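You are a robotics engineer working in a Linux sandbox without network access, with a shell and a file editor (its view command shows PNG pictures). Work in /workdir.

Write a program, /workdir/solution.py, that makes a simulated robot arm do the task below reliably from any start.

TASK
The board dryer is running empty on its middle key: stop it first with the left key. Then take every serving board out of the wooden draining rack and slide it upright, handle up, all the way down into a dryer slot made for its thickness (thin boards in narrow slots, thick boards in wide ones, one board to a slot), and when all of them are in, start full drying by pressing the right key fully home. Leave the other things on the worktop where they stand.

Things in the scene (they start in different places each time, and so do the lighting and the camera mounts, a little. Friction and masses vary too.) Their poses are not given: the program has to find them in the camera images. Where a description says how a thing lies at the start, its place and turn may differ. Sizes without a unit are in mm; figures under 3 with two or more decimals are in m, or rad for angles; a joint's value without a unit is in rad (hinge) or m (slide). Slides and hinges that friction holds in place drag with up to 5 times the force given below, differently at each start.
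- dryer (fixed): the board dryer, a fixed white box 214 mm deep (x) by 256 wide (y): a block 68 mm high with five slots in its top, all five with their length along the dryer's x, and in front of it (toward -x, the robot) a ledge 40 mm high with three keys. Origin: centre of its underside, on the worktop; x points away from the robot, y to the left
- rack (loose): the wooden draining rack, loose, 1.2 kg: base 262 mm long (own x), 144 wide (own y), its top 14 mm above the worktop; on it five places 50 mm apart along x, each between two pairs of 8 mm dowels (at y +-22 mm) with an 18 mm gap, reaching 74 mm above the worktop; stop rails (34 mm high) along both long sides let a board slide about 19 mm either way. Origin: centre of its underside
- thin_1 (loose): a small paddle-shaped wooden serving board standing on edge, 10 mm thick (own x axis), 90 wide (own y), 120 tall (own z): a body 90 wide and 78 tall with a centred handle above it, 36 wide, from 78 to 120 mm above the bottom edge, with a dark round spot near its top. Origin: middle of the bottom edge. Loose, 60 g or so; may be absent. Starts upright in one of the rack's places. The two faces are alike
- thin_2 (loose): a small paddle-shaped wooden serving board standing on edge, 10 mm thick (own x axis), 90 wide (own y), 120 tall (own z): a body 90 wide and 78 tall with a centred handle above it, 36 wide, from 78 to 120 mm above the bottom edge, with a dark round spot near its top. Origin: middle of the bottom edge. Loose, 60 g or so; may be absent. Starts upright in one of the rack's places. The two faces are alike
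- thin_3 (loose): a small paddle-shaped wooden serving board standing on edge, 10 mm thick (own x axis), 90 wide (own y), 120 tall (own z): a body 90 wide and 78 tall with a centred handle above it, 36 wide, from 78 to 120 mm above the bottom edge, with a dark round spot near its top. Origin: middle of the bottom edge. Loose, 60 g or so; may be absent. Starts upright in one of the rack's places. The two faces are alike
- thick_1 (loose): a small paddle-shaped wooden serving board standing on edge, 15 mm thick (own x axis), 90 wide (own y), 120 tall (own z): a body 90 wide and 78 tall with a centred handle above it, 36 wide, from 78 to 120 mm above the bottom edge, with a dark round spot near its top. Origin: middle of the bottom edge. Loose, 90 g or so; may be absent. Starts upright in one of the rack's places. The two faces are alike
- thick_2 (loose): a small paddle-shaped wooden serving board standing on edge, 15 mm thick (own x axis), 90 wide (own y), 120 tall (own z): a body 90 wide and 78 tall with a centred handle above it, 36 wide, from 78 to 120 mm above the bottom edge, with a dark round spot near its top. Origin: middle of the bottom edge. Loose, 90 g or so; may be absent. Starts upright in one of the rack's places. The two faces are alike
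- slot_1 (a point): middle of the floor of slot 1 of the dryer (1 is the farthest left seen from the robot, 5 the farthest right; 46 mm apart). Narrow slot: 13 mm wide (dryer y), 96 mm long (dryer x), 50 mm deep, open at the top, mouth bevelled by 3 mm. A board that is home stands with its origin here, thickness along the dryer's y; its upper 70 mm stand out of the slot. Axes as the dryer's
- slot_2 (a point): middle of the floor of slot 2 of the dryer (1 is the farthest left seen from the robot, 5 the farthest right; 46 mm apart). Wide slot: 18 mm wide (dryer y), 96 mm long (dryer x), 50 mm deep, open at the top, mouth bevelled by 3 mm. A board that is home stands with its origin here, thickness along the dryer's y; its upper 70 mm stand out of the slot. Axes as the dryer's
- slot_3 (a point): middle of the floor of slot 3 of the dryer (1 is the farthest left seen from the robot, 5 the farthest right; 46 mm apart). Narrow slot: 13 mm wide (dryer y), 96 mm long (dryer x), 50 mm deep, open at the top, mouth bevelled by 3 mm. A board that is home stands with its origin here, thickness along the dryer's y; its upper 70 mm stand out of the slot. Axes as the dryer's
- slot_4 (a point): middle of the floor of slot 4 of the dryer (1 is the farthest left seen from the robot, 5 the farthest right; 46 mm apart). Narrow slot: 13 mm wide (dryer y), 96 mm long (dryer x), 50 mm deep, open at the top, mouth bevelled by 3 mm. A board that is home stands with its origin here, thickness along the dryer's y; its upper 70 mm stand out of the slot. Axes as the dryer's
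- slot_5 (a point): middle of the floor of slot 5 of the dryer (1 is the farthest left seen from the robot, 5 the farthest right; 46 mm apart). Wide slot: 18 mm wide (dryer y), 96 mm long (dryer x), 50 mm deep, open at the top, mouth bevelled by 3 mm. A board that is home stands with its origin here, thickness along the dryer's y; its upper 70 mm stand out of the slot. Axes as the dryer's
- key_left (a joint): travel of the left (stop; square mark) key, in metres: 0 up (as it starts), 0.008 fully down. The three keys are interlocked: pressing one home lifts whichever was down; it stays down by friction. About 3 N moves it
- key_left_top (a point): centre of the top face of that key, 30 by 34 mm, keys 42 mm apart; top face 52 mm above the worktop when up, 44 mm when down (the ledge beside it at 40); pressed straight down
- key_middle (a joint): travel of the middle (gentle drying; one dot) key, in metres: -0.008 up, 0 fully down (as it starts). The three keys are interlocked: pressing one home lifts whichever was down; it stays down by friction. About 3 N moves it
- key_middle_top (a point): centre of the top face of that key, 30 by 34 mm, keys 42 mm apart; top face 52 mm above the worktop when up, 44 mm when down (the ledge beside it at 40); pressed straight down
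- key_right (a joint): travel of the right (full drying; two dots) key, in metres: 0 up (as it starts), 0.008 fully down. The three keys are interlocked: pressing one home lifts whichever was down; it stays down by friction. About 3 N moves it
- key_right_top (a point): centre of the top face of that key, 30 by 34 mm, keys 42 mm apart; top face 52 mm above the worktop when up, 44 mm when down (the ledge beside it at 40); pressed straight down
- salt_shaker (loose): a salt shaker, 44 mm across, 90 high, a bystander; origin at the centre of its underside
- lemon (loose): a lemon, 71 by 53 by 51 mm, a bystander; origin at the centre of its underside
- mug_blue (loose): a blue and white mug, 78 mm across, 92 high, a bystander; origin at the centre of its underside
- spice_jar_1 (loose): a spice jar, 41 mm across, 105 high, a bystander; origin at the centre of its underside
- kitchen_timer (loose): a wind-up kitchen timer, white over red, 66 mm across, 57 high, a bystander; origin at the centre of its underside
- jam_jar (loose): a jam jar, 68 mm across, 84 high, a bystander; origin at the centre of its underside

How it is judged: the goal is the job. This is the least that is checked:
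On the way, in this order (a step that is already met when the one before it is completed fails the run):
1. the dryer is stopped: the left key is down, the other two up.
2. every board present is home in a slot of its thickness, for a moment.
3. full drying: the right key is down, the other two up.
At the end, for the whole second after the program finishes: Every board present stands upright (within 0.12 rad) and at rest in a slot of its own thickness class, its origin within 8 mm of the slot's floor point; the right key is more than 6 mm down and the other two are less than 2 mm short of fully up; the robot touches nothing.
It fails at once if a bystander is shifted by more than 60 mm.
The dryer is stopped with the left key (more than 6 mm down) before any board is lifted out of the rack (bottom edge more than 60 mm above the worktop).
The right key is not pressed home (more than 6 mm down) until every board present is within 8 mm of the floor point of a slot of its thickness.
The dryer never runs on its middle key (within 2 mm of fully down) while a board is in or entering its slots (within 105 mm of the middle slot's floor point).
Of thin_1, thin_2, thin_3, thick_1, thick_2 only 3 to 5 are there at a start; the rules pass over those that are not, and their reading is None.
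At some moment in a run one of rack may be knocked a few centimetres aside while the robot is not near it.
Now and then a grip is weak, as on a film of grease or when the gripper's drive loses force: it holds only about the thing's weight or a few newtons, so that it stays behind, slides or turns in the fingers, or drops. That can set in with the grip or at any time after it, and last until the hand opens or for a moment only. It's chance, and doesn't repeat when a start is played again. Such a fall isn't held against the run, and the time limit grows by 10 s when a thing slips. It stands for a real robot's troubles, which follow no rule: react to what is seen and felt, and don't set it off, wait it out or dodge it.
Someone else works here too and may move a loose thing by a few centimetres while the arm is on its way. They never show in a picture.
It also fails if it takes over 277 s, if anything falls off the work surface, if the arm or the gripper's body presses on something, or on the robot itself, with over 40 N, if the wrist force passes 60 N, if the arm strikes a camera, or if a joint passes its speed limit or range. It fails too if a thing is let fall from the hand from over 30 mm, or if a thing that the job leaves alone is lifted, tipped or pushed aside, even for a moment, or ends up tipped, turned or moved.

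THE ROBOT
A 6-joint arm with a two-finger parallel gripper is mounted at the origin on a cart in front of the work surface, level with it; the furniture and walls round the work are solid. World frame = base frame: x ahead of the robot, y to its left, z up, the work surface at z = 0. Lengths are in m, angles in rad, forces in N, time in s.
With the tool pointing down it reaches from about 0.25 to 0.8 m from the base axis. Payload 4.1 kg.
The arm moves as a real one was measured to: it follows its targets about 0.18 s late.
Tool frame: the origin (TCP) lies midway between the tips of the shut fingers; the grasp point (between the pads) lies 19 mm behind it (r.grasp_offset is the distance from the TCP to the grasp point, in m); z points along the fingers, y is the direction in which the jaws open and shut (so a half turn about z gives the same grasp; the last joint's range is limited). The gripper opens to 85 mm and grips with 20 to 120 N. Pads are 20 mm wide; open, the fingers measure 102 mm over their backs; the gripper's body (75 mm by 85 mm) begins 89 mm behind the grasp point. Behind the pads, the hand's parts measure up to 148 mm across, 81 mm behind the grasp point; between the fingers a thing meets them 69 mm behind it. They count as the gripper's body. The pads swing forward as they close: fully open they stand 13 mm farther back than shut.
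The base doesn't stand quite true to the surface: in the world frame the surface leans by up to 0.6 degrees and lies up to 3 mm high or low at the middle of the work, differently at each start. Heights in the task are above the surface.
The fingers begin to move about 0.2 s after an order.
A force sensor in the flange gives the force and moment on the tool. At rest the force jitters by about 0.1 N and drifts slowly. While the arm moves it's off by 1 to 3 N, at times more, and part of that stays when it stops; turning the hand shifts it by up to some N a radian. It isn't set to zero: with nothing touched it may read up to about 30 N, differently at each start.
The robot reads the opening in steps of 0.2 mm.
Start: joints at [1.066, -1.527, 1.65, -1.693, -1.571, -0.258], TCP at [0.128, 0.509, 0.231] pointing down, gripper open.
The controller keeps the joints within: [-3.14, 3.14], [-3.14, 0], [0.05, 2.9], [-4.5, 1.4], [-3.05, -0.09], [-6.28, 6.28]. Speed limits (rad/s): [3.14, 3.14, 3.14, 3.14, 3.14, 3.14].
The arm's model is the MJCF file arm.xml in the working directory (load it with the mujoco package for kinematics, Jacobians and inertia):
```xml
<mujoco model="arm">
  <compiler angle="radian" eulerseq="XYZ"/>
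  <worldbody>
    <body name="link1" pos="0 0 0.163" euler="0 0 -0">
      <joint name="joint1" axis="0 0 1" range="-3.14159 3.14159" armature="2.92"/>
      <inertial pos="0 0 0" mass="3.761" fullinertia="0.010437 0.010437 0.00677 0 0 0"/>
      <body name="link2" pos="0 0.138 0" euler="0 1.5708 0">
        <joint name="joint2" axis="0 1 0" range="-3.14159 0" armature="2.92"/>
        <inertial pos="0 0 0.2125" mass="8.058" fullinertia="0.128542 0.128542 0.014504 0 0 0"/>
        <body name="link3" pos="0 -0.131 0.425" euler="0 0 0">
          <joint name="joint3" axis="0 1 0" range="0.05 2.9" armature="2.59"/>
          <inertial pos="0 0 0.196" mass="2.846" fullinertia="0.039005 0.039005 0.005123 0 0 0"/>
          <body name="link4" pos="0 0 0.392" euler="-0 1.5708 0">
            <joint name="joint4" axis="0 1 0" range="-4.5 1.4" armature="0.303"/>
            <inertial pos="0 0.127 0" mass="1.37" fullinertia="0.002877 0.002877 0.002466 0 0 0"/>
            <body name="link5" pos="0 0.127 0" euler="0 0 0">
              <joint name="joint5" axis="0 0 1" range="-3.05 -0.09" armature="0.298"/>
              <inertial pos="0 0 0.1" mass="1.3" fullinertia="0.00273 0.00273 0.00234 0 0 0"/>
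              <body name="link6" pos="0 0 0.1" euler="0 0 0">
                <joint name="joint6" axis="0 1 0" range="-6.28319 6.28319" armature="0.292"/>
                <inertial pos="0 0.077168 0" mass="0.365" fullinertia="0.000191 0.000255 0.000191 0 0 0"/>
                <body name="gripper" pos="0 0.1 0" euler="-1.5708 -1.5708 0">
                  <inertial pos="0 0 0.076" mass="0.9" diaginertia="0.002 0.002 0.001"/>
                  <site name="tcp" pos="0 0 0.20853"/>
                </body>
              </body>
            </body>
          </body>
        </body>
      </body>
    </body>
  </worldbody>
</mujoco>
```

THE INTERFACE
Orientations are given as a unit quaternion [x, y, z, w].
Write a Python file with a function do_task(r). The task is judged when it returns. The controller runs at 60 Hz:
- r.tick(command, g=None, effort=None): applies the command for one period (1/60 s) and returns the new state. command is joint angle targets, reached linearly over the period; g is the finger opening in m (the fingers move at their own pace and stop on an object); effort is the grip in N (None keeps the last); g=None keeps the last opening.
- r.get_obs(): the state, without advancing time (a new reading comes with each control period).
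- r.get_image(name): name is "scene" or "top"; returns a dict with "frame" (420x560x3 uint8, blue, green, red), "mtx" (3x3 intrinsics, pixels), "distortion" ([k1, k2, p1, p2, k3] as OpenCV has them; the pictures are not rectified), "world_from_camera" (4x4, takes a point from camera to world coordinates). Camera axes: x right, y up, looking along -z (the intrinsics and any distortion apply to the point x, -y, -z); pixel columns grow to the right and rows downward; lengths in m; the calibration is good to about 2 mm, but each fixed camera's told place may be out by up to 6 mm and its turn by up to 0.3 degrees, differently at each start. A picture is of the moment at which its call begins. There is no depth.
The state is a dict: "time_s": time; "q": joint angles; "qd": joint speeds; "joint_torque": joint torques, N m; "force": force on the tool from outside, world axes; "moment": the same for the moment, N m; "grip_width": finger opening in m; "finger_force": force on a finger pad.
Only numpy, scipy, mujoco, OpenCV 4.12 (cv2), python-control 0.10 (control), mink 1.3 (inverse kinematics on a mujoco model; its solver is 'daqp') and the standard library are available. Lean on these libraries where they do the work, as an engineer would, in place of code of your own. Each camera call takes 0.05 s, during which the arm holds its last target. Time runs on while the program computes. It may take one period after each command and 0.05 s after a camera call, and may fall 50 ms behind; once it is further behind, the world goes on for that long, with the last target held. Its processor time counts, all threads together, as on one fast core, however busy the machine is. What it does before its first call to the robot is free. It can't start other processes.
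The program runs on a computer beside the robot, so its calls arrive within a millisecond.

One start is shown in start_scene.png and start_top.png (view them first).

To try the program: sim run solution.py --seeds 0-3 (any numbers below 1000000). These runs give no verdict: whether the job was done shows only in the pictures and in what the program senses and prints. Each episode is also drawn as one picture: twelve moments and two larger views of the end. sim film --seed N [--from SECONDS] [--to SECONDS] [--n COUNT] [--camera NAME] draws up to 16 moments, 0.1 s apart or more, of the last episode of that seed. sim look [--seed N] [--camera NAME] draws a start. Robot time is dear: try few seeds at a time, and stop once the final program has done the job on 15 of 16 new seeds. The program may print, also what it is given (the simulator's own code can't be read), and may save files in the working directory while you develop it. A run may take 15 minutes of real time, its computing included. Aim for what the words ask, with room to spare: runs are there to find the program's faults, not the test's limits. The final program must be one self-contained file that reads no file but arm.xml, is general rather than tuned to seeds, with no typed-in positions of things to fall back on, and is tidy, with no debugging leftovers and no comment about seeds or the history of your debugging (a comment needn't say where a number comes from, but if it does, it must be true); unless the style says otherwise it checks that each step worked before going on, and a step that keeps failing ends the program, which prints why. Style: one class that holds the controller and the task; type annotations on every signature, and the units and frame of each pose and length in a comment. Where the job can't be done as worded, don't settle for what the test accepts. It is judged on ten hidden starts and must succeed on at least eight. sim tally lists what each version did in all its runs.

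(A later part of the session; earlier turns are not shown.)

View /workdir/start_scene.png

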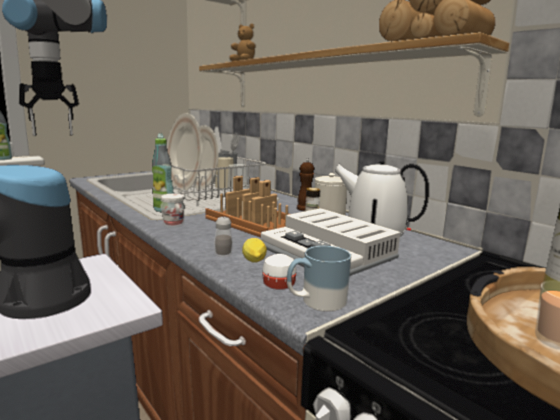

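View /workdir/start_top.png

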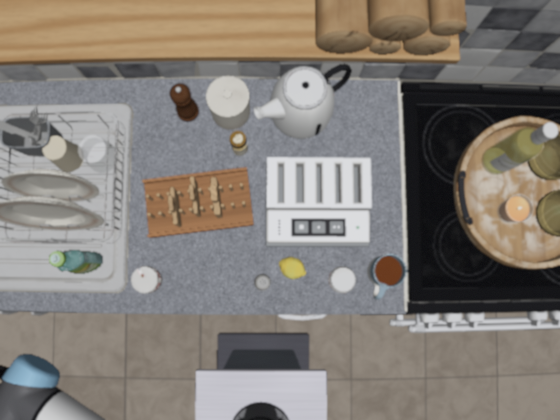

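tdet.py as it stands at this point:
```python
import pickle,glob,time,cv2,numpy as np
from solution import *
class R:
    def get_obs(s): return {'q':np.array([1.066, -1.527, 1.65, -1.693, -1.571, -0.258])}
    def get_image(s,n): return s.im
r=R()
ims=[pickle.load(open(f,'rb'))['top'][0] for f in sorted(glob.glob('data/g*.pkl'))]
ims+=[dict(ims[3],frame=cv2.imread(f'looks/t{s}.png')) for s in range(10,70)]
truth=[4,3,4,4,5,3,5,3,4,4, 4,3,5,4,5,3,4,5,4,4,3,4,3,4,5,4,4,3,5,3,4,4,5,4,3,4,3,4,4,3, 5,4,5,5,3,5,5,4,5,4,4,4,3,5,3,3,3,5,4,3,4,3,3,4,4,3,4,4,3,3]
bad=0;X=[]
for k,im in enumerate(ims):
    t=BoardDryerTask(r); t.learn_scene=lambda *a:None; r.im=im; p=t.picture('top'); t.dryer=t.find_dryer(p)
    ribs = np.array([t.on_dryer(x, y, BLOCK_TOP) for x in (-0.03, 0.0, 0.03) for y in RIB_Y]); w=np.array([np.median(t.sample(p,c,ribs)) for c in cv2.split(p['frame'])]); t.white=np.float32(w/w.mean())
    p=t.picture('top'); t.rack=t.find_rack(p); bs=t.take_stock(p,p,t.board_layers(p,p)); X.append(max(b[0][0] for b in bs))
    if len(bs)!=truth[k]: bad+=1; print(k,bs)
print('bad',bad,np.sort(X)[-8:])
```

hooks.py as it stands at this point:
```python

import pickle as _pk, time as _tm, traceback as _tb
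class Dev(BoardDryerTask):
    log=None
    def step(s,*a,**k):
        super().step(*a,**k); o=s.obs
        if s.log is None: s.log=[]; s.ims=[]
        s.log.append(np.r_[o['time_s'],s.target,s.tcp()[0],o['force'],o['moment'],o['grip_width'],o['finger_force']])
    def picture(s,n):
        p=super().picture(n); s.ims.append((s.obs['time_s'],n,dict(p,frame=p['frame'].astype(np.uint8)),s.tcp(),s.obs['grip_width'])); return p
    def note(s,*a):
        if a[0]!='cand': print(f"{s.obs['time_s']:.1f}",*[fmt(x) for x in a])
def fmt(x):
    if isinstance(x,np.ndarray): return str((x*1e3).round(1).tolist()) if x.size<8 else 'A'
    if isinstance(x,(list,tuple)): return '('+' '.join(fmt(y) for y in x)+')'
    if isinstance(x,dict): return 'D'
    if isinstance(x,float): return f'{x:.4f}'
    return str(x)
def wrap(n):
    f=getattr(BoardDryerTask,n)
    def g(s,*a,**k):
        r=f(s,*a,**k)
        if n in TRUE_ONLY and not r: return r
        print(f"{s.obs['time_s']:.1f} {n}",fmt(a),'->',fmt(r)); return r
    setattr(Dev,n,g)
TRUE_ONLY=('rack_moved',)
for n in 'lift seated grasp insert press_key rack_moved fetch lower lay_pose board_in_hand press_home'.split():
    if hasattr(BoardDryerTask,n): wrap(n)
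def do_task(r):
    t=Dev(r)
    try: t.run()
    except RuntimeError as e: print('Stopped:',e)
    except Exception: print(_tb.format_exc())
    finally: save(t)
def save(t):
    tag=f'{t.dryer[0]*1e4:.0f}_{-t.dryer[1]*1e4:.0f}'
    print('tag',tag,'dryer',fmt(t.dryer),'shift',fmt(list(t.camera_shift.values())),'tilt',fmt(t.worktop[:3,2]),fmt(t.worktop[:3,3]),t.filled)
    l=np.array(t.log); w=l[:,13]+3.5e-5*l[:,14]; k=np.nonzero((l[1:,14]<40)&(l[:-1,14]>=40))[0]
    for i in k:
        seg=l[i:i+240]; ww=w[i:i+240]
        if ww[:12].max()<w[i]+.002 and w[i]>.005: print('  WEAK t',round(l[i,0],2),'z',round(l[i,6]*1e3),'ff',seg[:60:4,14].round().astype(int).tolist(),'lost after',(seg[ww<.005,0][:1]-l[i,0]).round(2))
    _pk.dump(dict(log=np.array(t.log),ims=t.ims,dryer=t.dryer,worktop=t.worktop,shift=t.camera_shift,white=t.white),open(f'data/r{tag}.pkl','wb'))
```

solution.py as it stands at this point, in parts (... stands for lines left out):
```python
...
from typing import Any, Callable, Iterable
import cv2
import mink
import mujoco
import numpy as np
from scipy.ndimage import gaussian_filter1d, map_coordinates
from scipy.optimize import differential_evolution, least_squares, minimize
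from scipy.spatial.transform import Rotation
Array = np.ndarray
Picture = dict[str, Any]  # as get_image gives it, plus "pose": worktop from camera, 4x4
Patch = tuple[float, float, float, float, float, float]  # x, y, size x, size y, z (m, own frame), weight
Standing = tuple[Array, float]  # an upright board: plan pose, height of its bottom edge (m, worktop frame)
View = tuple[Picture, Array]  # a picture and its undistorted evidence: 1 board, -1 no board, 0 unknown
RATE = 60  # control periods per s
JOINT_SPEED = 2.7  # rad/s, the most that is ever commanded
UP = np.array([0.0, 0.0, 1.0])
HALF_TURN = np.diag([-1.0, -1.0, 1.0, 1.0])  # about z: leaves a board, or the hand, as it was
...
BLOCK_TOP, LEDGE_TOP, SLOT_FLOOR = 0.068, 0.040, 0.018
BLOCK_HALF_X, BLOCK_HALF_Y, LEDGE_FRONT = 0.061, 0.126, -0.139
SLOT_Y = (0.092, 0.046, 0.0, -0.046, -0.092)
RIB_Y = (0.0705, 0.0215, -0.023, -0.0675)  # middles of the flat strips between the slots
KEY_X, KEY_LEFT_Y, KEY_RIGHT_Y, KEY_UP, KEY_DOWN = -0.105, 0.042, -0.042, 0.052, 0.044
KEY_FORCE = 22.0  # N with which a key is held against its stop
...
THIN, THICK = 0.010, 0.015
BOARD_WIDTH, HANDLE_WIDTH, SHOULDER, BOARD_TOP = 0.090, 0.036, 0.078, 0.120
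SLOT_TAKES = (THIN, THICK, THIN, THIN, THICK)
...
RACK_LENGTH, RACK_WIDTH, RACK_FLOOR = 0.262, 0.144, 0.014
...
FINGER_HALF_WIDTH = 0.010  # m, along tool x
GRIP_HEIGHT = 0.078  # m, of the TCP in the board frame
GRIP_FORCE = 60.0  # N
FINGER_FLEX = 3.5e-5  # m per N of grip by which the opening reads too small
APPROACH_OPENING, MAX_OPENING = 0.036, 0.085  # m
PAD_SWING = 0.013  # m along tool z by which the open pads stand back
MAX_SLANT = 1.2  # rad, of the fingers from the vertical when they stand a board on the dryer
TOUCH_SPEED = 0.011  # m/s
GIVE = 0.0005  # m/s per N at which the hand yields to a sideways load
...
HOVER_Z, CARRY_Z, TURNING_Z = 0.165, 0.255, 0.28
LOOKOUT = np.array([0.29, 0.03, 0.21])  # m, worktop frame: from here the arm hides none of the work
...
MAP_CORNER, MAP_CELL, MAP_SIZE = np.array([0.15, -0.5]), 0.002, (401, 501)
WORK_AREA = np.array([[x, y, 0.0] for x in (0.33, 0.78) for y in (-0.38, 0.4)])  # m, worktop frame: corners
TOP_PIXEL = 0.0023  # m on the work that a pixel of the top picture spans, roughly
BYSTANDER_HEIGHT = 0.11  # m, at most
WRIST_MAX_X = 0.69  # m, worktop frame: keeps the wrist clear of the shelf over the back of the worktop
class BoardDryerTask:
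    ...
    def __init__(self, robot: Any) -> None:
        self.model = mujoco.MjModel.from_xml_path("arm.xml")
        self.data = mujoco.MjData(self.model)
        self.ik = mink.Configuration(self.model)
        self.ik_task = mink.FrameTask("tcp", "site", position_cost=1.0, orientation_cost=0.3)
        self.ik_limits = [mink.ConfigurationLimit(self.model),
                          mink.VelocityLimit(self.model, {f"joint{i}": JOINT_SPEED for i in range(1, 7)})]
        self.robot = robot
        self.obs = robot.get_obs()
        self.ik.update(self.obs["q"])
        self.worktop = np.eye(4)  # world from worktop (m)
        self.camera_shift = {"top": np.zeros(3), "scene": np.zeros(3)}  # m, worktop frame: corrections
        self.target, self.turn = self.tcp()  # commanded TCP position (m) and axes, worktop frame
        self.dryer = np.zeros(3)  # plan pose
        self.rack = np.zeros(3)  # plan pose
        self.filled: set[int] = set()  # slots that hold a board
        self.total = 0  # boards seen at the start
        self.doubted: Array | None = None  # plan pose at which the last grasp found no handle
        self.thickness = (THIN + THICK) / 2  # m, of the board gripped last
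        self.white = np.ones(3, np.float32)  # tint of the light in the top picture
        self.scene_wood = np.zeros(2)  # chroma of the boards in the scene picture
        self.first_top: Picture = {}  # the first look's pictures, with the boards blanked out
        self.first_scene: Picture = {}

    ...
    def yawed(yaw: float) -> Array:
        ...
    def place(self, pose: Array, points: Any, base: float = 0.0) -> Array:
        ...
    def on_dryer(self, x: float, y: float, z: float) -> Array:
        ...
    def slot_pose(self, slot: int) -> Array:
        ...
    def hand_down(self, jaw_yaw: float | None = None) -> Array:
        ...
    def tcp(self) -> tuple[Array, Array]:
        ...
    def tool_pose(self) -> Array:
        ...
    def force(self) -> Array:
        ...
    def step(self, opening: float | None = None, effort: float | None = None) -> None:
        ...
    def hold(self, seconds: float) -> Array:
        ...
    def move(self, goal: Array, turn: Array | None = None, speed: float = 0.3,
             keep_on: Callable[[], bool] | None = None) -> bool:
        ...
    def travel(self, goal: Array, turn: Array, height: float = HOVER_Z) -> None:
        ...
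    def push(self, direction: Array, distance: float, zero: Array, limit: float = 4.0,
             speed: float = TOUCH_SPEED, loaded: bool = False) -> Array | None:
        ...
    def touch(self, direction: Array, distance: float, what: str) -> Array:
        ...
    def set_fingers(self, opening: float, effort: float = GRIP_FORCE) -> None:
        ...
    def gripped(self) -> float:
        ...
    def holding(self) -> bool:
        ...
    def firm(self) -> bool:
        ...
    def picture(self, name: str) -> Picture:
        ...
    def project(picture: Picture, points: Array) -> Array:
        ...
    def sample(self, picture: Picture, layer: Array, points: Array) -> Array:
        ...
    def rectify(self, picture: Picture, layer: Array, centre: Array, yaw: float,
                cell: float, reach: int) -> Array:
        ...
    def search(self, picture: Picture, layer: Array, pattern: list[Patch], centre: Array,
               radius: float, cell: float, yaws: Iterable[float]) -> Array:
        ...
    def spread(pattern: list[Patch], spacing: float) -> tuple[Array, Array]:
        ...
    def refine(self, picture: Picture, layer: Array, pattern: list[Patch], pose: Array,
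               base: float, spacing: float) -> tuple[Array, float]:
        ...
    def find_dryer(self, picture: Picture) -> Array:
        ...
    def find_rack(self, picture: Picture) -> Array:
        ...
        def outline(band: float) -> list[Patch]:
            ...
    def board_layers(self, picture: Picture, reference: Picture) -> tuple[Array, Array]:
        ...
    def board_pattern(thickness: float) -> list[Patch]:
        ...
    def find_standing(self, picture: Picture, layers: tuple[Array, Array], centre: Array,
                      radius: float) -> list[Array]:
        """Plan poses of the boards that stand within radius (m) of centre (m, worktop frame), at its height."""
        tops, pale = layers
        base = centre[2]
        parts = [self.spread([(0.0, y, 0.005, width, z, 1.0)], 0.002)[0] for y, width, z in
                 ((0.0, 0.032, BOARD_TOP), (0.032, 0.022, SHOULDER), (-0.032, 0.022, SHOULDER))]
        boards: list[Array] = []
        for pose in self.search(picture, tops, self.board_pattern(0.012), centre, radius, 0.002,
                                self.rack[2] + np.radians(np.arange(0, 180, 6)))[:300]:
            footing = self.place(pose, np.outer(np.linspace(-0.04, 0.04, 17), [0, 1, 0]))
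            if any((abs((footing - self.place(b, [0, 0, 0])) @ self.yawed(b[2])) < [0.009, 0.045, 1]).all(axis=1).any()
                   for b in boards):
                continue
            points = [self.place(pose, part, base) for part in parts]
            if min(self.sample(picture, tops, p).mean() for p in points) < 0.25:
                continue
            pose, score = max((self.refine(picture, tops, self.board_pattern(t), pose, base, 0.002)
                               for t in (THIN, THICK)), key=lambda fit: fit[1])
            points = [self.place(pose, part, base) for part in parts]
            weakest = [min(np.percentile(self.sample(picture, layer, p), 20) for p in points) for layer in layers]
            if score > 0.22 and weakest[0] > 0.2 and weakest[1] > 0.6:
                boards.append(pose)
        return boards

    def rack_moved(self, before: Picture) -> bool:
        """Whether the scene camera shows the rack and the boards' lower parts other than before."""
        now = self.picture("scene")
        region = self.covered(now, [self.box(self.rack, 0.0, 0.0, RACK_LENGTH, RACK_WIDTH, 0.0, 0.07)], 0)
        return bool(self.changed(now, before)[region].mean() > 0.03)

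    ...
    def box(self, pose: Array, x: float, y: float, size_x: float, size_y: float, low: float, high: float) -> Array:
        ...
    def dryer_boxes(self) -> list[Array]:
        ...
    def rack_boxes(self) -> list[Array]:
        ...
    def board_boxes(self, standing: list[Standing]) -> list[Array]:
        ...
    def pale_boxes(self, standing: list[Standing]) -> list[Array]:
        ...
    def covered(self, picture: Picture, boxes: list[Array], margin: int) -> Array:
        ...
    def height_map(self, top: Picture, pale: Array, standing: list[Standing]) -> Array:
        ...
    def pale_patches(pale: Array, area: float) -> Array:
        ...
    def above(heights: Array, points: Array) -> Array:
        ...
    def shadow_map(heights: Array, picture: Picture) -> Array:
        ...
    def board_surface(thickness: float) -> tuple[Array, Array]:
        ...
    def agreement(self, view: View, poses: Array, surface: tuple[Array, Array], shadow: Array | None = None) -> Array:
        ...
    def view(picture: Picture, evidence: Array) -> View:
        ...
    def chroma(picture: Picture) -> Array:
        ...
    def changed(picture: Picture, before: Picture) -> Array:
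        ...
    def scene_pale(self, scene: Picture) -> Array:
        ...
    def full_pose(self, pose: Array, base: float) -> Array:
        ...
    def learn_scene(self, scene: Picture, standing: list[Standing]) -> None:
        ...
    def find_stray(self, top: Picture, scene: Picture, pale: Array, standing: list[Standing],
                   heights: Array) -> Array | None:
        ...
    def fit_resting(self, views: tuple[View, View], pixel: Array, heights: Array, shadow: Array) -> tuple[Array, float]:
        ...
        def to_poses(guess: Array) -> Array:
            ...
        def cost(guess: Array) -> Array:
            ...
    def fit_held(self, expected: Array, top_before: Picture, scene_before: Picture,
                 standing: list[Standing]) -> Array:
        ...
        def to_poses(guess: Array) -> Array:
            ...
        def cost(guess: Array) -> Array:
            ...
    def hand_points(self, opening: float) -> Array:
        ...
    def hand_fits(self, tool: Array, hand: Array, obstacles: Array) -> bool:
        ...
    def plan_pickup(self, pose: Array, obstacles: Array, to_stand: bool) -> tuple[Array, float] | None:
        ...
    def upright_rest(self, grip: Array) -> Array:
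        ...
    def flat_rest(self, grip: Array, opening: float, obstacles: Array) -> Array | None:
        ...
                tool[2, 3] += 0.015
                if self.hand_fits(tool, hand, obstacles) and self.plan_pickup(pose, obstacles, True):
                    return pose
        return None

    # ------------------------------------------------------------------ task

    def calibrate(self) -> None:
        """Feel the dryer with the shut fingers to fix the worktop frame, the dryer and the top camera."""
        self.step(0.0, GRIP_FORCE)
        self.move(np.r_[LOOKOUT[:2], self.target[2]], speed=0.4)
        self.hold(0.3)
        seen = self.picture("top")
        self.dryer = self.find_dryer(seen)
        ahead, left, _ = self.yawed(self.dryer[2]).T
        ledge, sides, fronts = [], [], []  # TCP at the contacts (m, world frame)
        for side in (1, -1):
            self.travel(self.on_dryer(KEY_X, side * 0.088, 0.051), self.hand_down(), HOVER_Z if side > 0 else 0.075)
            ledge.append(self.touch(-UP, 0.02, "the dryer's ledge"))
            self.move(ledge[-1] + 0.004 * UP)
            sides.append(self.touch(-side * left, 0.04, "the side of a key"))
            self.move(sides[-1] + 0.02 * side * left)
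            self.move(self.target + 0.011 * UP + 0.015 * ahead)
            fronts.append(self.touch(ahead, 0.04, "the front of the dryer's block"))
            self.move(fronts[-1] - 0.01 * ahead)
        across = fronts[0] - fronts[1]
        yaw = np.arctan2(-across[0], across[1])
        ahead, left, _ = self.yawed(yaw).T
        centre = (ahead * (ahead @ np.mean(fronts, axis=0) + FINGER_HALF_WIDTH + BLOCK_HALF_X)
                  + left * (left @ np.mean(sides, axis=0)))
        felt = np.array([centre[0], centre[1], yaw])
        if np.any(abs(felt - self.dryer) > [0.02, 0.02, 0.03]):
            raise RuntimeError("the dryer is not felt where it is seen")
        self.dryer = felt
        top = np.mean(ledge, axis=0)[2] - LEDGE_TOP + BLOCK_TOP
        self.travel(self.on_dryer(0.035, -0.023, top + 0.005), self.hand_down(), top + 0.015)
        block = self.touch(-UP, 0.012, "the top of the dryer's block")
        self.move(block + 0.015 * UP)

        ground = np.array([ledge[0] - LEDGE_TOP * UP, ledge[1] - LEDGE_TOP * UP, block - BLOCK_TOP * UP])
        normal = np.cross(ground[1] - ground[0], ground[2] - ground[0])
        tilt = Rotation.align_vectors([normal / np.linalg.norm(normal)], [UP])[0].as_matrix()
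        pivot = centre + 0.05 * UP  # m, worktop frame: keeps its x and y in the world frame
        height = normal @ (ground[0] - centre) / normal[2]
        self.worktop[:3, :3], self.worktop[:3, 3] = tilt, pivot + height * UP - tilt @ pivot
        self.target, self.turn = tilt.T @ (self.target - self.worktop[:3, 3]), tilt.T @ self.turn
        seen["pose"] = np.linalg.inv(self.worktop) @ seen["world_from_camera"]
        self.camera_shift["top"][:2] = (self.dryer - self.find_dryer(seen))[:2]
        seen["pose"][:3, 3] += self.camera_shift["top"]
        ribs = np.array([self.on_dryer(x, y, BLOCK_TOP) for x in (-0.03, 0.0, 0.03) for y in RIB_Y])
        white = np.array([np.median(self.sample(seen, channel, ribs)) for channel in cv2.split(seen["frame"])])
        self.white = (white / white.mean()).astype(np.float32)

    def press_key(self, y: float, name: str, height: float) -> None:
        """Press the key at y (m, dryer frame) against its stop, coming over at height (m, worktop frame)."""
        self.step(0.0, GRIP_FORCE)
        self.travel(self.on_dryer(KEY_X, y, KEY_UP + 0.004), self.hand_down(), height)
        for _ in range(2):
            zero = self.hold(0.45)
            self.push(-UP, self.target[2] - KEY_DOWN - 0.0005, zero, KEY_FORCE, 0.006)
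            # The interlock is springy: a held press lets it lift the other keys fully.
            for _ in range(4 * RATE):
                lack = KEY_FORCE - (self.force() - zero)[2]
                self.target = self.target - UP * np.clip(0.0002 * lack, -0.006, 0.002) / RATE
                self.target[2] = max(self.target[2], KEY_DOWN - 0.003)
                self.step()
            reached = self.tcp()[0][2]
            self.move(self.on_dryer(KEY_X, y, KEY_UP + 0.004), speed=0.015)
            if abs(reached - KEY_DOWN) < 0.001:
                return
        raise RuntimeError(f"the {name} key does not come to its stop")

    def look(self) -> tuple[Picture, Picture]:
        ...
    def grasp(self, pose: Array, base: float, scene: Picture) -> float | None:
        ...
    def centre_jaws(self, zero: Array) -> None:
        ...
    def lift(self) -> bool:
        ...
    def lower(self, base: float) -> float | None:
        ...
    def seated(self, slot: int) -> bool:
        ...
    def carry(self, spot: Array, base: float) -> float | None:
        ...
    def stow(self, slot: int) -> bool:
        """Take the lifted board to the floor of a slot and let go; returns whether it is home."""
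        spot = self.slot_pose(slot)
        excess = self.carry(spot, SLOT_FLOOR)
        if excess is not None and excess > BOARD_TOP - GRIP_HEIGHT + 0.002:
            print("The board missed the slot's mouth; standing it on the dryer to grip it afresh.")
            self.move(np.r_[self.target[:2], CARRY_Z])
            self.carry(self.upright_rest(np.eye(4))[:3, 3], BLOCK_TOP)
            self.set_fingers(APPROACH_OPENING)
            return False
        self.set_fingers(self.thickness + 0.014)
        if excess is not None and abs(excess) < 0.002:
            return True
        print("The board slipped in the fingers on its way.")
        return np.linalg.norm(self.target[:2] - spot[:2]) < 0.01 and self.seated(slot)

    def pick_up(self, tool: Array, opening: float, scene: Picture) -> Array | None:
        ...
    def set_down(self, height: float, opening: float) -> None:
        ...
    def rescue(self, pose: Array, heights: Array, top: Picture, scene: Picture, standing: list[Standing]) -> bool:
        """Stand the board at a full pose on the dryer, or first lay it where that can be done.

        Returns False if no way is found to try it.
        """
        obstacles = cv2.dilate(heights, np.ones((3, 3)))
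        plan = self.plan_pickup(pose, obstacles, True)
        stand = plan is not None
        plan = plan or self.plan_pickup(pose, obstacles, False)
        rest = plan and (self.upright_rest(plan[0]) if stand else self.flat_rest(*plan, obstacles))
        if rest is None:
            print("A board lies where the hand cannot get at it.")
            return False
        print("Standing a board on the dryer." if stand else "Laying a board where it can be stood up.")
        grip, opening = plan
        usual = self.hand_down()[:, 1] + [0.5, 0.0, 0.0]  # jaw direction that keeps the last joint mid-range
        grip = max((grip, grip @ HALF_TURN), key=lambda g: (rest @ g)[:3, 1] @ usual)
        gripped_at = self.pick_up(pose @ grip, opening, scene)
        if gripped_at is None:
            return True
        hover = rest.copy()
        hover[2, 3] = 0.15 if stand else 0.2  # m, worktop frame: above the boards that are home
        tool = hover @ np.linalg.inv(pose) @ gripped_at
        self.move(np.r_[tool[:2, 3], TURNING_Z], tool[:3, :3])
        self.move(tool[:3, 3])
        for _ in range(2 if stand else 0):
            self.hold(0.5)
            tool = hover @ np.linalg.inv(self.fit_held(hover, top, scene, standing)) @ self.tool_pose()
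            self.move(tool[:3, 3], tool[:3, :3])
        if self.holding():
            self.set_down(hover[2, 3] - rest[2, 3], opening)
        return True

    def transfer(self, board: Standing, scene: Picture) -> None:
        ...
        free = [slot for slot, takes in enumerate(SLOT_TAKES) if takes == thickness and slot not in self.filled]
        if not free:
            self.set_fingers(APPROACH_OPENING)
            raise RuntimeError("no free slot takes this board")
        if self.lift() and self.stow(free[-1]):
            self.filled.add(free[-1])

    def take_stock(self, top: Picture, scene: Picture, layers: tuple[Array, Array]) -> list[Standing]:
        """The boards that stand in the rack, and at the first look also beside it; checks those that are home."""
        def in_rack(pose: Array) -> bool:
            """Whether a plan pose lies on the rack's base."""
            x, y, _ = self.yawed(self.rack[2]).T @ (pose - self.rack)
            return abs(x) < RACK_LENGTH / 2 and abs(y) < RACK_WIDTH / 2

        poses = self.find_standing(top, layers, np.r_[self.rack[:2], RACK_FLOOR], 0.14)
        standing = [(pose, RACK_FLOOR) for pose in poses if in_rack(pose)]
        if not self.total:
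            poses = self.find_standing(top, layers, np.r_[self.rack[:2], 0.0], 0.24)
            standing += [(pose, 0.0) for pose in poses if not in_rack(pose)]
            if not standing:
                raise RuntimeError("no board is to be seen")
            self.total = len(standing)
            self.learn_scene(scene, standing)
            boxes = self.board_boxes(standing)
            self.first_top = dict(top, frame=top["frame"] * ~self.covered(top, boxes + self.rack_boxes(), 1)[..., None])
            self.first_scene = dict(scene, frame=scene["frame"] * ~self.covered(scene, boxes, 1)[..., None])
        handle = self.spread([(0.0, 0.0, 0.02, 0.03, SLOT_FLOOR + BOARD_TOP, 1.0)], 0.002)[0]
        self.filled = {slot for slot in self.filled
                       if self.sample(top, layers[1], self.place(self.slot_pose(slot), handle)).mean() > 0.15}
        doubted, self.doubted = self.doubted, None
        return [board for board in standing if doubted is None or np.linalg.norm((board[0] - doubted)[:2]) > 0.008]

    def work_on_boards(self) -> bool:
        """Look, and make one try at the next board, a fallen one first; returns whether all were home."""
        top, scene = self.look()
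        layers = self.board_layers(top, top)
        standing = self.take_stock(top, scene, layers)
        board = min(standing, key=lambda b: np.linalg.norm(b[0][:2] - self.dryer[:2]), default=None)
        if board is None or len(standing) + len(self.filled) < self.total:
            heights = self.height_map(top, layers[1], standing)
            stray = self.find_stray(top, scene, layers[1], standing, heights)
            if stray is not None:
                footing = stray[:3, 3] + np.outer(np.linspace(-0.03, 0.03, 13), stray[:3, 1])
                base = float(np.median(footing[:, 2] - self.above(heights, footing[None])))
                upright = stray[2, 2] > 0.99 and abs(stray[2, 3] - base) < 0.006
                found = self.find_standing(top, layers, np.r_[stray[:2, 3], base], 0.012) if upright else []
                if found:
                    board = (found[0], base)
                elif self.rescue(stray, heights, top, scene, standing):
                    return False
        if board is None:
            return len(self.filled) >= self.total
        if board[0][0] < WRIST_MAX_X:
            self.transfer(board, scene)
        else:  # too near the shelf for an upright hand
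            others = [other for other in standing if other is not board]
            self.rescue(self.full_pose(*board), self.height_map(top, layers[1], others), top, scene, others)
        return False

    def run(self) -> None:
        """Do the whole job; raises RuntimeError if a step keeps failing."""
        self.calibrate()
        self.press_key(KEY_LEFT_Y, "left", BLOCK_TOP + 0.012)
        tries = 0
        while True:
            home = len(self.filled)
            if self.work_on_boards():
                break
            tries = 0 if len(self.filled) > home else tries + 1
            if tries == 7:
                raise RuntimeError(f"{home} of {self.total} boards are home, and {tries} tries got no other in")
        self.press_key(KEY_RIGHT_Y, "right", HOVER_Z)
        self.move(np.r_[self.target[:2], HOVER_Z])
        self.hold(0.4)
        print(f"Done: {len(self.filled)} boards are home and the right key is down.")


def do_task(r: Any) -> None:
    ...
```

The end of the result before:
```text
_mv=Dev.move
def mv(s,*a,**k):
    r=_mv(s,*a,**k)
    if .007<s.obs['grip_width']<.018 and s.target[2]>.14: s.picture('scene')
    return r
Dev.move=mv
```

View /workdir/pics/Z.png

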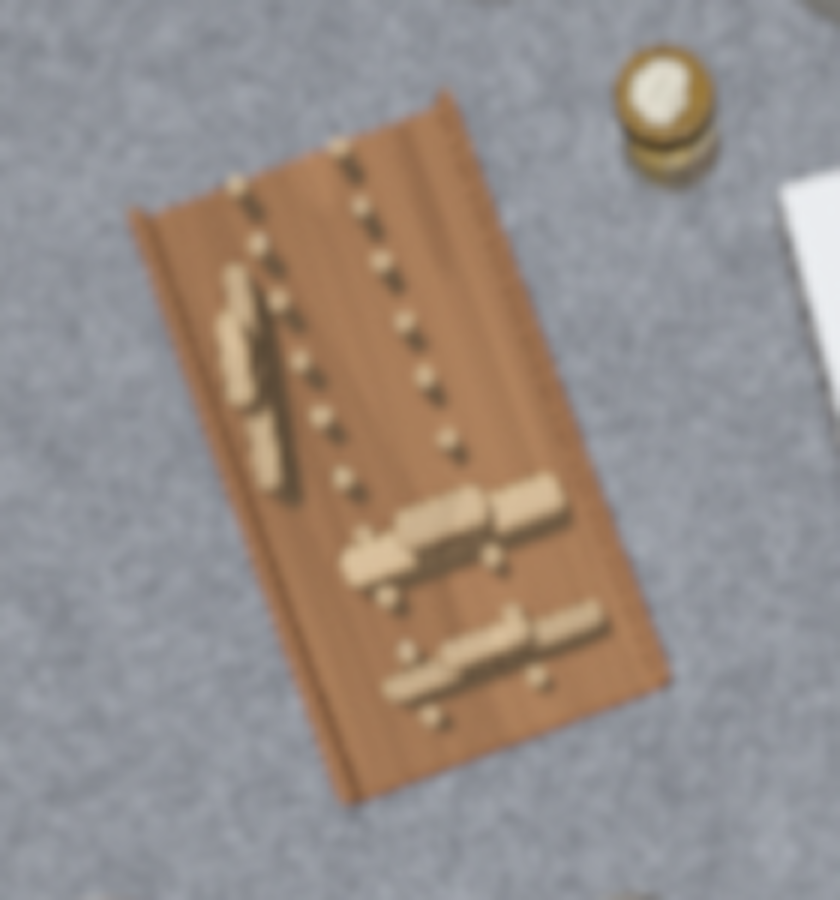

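```bash
cd /workdir && sim film --seed 107 --from 99 --to 114 --n 16 --camera scene; sim film --seed 107 --from 140 --to 164 --n 16 --camera scene
```

```text
picture: /workdir/pics/part_5_107.png
picture: /workdir/pics/part_6_107.png
```

View /workdir/pics/part_5_107.png

View /workdir/pics/part_6_107.png

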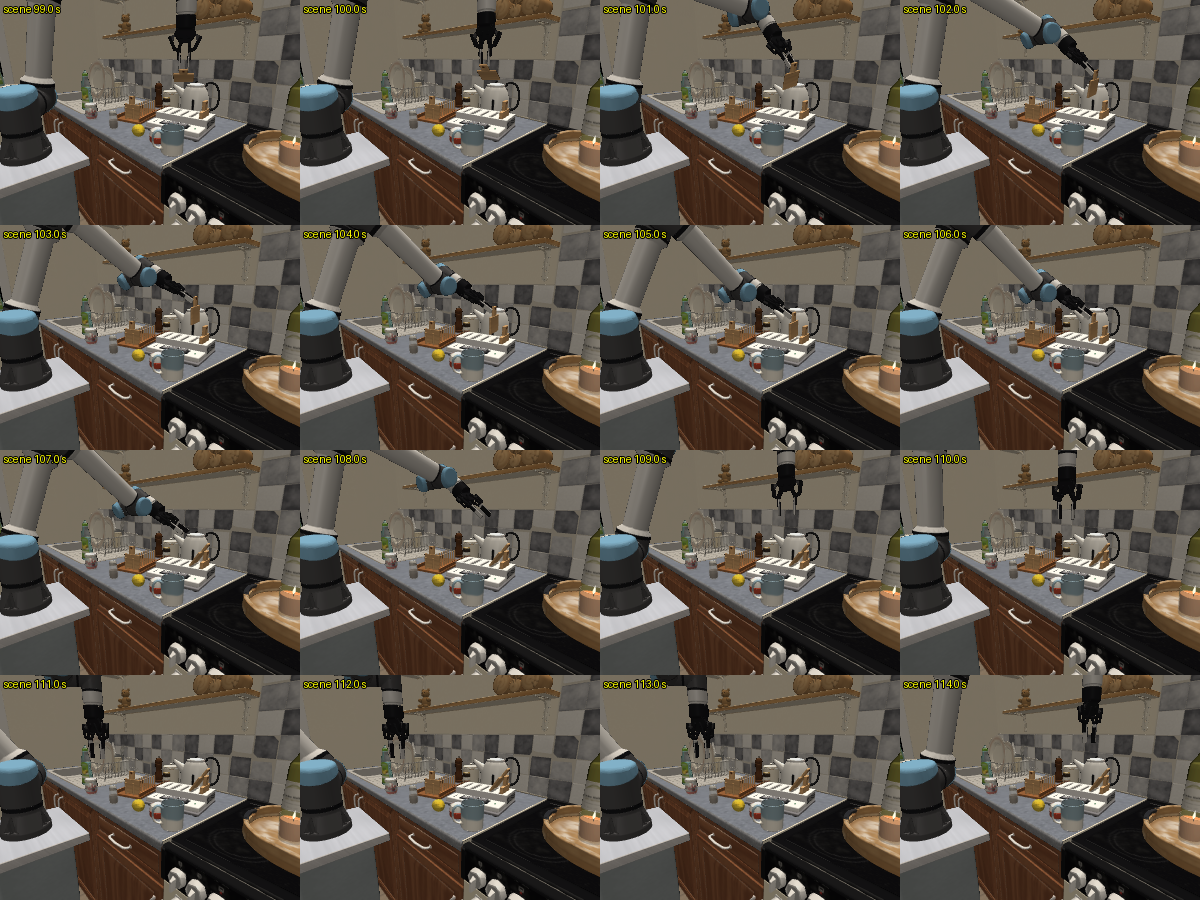

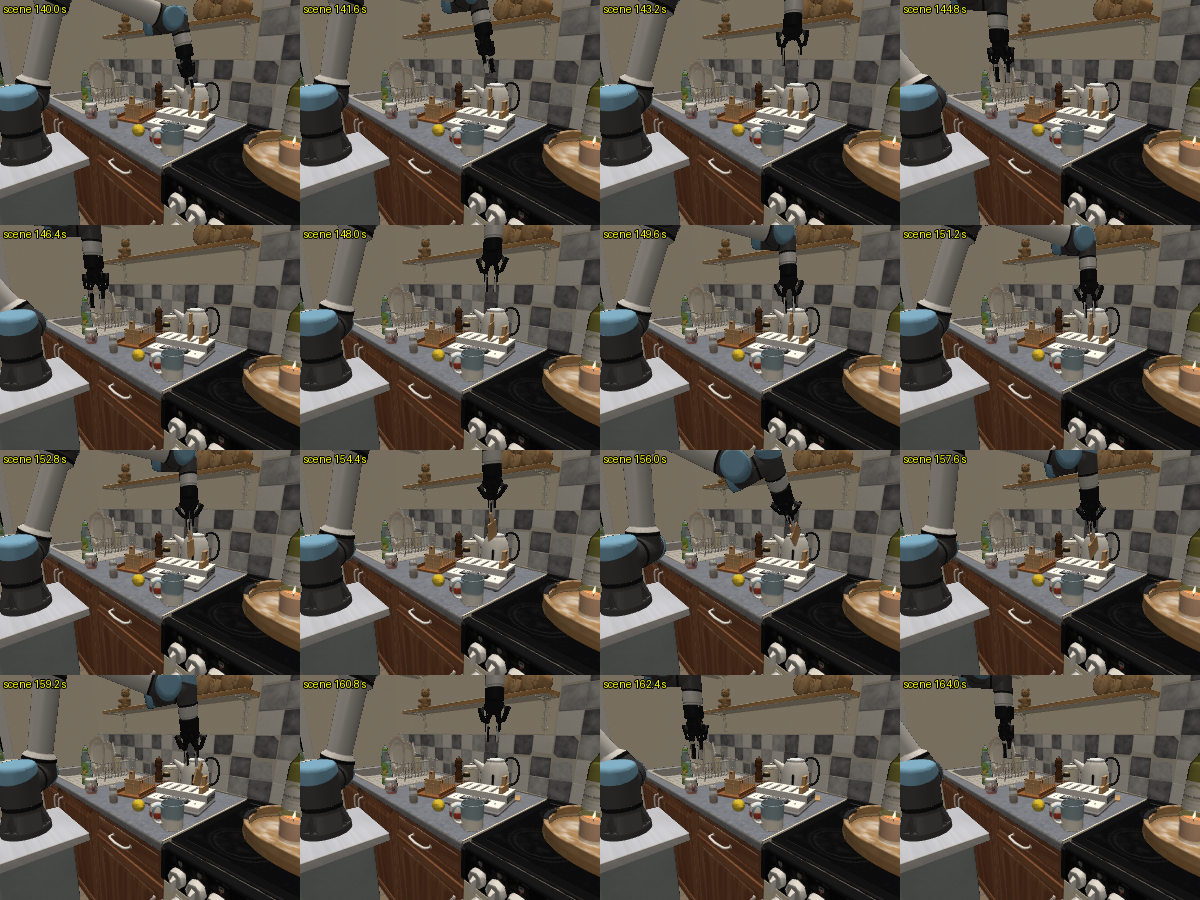

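```bash
cd /workdir && cp solution.py v2.py && sed -n 240,300p solution.py
```

```text
    # ------------------------------------------------------------------ vision

    def picture(self, name: str) -> Picture:
        """A picture, with the camera's pose in the worktop frame."""
        picture = dict(self.robot.get_image(name))
        picture["frame"] = picture["frame"].astype(np.float32)
        picture["distortion"] = np.asarray(picture["distortion"], float)
        picture["pose"] = np.linalg.inv(self.worktop) @ picture["world_from_camera"]
        picture["pose"][:3, 3] += self.camera_shift[name]
        if name == "top":
            picture["frame"] /= self.white
        return picture

    @staticmethod
    def project(picture: Picture, points: Array) -> Array:
        """Pixels (column, row) of points (m, worktop frame)."""
        seen = (points - picture["pose"][:3, 3]) @ picture["pose"][:3, :3] * [1, -1, -1]
        pixels, _ = cv2.projectPoints(seen.reshape(-1, 3), np.zeros(3), np.zeros(3),
                                      picture["mtx"], picture["distortion"])
        return pixels.reshape(*points.shape[:-1], 2)

    def sample(self, picture: Picture, layer: Array, points: Array) -> Array:
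        """Values of a one-channel layer of the picture at points (m, worktop frame)."""
        pixels = self.project(picture, points)
        return map_coordinates(layer, [pixels[..., 1], pixels[..., 0]], order=1)

    def rectify(self, picture: Picture, layer: Array, centre: Array, yaw: float,
                cell: float, reach: int) -> Array:
        """The layer on a level grid round centre (m, worktop frame): reach cells (m) each way."""
        axes = self.yawed(yaw)[:, :2] * cell
        corner = centre - reach * axes.sum(axis=1) - picture["pose"][:3, 3]
        to_camera = np.diag([1, -1, -1]) @ picture["pose"][:3, :3].T @ np.column_stack([axes, corner])
        maps = cv2.initUndistortRectifyMap(picture["mtx"], picture["distortion"], np.linalg.inv(to_camera),
                                           np.eye(3), (2 * reach + 1,) * 2, cv2.CV_32FC1)
        return cv2.remap(layer, *maps, cv2.INTER_LINEAR)

    def search(self, picture: Picture, layer: Array, pattern: list[Patch], centre: Array,
               radius: float, cell: float, yaws: Iterable[float]) -> Array:
        """Plan poses, best first, within radius (m) of centre (m, worktop frame; z is the height
        of the pattern's origin) at which the weighted means of the layer over the patches peak."""
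        margin = int(max(max(abs(p[0]) + p[2] / 2, abs(p[1]) + p[3] / 2) for p in pattern) / cell) + 1
        ticks, reach = np.arange(-margin, margin + 1) * cell, int(radius / cell) + margin
        kernels: dict[float, Array] = {}
        for x, y, size_x, size_y, z, weight in pattern:
            cover = np.outer(np.clip((size_y / 2 - abs(ticks - y)) / cell + 0.5, 0, 1),
                             np.clip((size_x / 2 - abs(ticks - x)) / cell + 0.5, 0, 1))
            kernels[z] = kernels.get(z, 0.0) + weight * cover / cover.sum()
        peaks = []
        for yaw in yaws:
            score = sum(cv2.filter2D(self.rectify(picture, layer, centre + z * UP, yaw, cell, reach), -1, kernel)
                        for z, kernel in kernels.items())
            rows, columns = np.nonzero((score == cv2.dilate(score, np.ones((9, 9)))) & (score > 0.1))
            spots = (np.column_stack([columns, rows]) - reach) * cell @ self.yawed(yaw)[:2, :2].T
            found = np.column_stack([score[rows, columns], spots + centre[:2], np.full(len(rows), yaw)])
            peaks.append(found[np.linalg.norm(spots, axis=1) < radius])
        found = np.vstack(peaks)
        return found[np.argsort(-found[:, 0]), 1:]

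    @staticmethod
    def spread(pattern: list[Patch], spacing: float) -> tuple[Array, Array]:
        """Points (m, the pattern's frame) about spacing (m) apart on the patches, and their weights."""
```

```bash
cd /workdir && python - <<'E'
s=open('solution.py').read()
def rep(a,b):
    global s
    assert s.count(a)==1,a
    s=s.replace(a,b)
rep('''    def picture(self, name: str) -> Picture:
        """A picture, with the camera's pose in the worktop frame."""
        picture = dict(self.robot.get_image(name))
''','''    def picture(self, name: str, image: dict[str, Any] | None = None) -> Picture:
        """A new picture, or an image taken earlier, with the camera's pose in the worktop frame."""
        picture = dict(image or self.robot.get_image(name))
''')
rep('''    def calibrate(self) -> None:
        """Feel the dryer with the shut fingers to fix the worktop frame, the dryer and the top camera."""
        self.step(0.0, GRIP_FORCE)
        self.move(np.r_[LOOKOUT[:2], self.target[2]], speed=0.4)
        self.hold(0.3)
        seen = self.picture("top")
        self.dryer = self.find_dryer(seen)
''','''    def calibrate(self, image: dict[str, Any]) -> None:
        """Feel the dryer that a top image shows, to fix the worktop frame, the dryer and the top camera."""
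        self.dryer = self.find_dryer(self.picture("top", image))
        self.step(0.0, GRIP_FORCE)
        self.move(np.r_[LOOKOUT[:2], self.target[2]], speed=0.4)
''')
rep('''        seen["pose"] = np.linalg.inv(self.worktop) @ seen["world_from_camera"]
        self.camera_shift["top"][:2] = (self.dryer - self.find_dryer(seen))[:2]
        seen["pose"][:3, 3] += self.camera_shift["top"]
''','''        self.camera_shift["top"][:2] = (self.dryer - self.find_dryer(self.picture("top", image)))[:2]
        seen = self.picture("top", image)
''')
a=s.index('    def take_stock('); b=s.index('    def work_on_boards(')
s=s[:a]+'''    def take_stock(self, top: Picture, layers: tuple[Array, Array]) -> list[Standing]:
        """The boards that stand in the rack or where they were left; checks those that are home."""
        handle = self.spread([(0.0, 0.0, 0.02, 0.03, SLOT_FLOOR + BOARD_TOP, 1.0)], 0.002)[0]
        self.filled = {slot for slot in self.filled
                       if self.sample(top, layers[1], self.place(self.slot_pose(slot), handle)).mean() > 0.15}
        self.outside = [(found, base) for pose, base in self.outside
                        for found in self.find_standing(top, layers, np.r_[pose[:2], base], 0.015)[:1]]
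        doubted, self.doubted = self.doubted, None
        return [board for board in self.find_racked(top, layers) + self.outside
                if doubted is None or np.linalg.norm((board[0] - doubted)[:2]) > 0.008]

    def urgency(self, board: Standing) -> tuple[bool, float]:
        """Sort key: boards that no dowels hold upright come first, then those nearest the dryer (m)."""
        pose, base = board
        held = base == RACK_FLOOR and abs(np.cos(pose[2] - self.rack[2])) > 0.9
        return held, np.linalg.norm(pose[:2] - self.dryer[:2])

'''+s[b:]
rep('''    def press_key(''','''    def count_boards(self, top: Picture, scene: Picture) -> None:
        """Count the boards in the pictures of the start, and keep those pictures to compare later ones with."""
        self.rack = self.find_rack(top)
        layers = self.board_layers(top, top)
        self.outside = [(pose, 0.0) for pose in self.find_standing(top, layers, np.r_[self.rack[:2], 0.0], 0.24)
                        if not self.in_rack(pose)]
        standing = self.find_racked(top, layers) + self.outside
        if not standing:
            raise RuntimeError("no board is to be seen")
        self.total = len(standing)
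        self.learn_scene(scene, standing)
        boxes = self.board_boxes(standing)
        self.first_top = dict(top, frame=top["frame"] * ~self.covered(top, boxes + self.rack_boxes(), 1)[..., None])
        self.first_scene = dict(scene, frame=scene["frame"] * ~self.covered(scene, boxes, 1)[..., None])

    def press_key(''')
rep('''    def rack_moved(''','''    def in_rack(self, pose: Array) -> bool:
        """Whether a plan pose lies on the rack's base."""
        x, y, _ = self.yawed(self.rack[2]).T @ (pose - self.rack)
        return abs(x) < RACK_LENGTH / 2 and abs(y) < RACK_WIDTH / 2

    def find_racked(self, picture: Picture, layers: tuple[Array, Array]) -> list[Standing]:
        """The boards that stand on the rack's base."""
        poses = self.find_standing(picture, layers, np.r_[self.rack[:2], RACK_FLOOR], 0.14)
        return [(pose, RACK_FLOOR) for pose in poses if self.in_rack(pose)]

    def rack_moved(''')
rep('''        standing = self.take_stock(top, scene, layers)
        board = min(standing, key=lambda b: np.linalg.norm(b[0][:2] - self.dryer[:2]), default=None)
        if board is None or len(standing) + len(self.filled) < self.total:
''','''        standing = self.take_stock(top, layers)
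        board = min(standing, key=self.urgency, default=None)
        if board is None or (len(standing) + len(self.filled) < self.total and board[1] != BLOCK_TOP):
''')
rep('''        self.calibrate()
''','''        top, scene = self.robot.get_image("top"), self.robot.get_image("scene")
        self.calibrate(top)
        self.count_boards(self.picture("top", top), self.picture("scene", scene))
''')
rep('''        self.doubted: Array''','''        self.outside: list[Standing] = []  # boards known to stand outside the rack and the slots
        self.doubted: Array''')
rep("# the first look's pictures, with","# the pictures of the start, with")
rep('''            self.carry(self.upright_rest(np.eye(4))[:3, 3], BLOCK_TOP)
''','''            rest = self.upright_rest(np.eye(4))
            self.carry(rest[:3, 3], BLOCK_TOP)
            self.outside.append((np.r_[rest[:2, 3], spot[2]], BLOCK_TOP))
''')
rep('''            self.set_down(hover[2, 3] - rest[2, 3], opening)
''','''            self.set_down(hover[2, 3] - rest[2, 3], opening)
            if stand:
                self.outside.append((np.r_[rest[:2, 3], self.dryer[2] + np.pi / 2], BLOCK_TOP))
''')
rep('''        boards: list[Array] = []
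''','''        flanks = [self.spread([(x, 0.0, 0.004, 0.08, SHOULDER, 1.0)], 0.002)[0] for x in (0.018, -0.018)]
        boards: list[Array] = []
''')
rep('''            if score > 0.22 and weakest[0] > 0.2 and weakest[1] > 0.6:
''','''            # Beside a true edge nothing is lit from above, as the face of a lying board is.
            beside = max(np.median(self.sample(picture, tops, self.place(pose, flank, base))) for flank in flanks)
            if score > 0.22 and weakest[0] > 0.2 and weakest[1] > 0.6 and beside < 0.4:
''')
open('solution.py','w').write(s)

t=open('tdet.py').read()
t=t.replace("for s in range(10,70)]","for s in [*range(10,70),107]]").replace("4,4,3,3]","4,4,3,3,3]")
t=t.replace("bs=t.take_stock(p,p,t.board_layers(p,p));","t.count_boards(p,p); L=t.board_layers(p,p); bs=t.take_stock(p,L); B+=[max(np.median(t.sample(p,L[0],t.place(b[0],t.spread([(x,0,.004,.08,SHOULDER,1.)],.002)[0],b[1]))) for x in (.018,-.018)) for b in bs];").replace("bad=0;","bad=0;B=[];").replace("if len(bs)!=truth[k]","if len(bs)!=truth[k] or t.total!=truth[k]")+"\nprint(np.sort(B)[-12:].round(2))\n"
open('tdet.py','w').write(t)
h=open('hooks.py').read()
h=h.replace("def picture(s,n):\n        p=super().picture(n)","def picture(s,n,im=None):\n        p=super().picture(n,im)\n        if s.log is None: s.log=[]; s.ims=[]\n        pass").replace("'lift seated","'take_stock find_stray fit_held lift seated")
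h=h.replace("if isinstance(x,np.ndarray): return","if isinstance(x,np.ndarray) and x.shape==(4,4): return str((x[:3,3]*1e3).round(1).tolist())+'z'+str(x[:3,2].round(3).tolist())\n    if isinstance(x,np.ndarray): return")
open('hooks.py','w').write(h)
E
awk 'length>120' solution.py; python tdet.py
```

```text
bad 0 [0.66224012 0.66505046 0.66551172 0.66639311 0.67028489 0.67340318
 0.67349131 0.693952  ]
[0.13 0.13 0.14 0.14 0.15 0.15 0.16 0.16 0.17 0.17 0.18 0.18]
```

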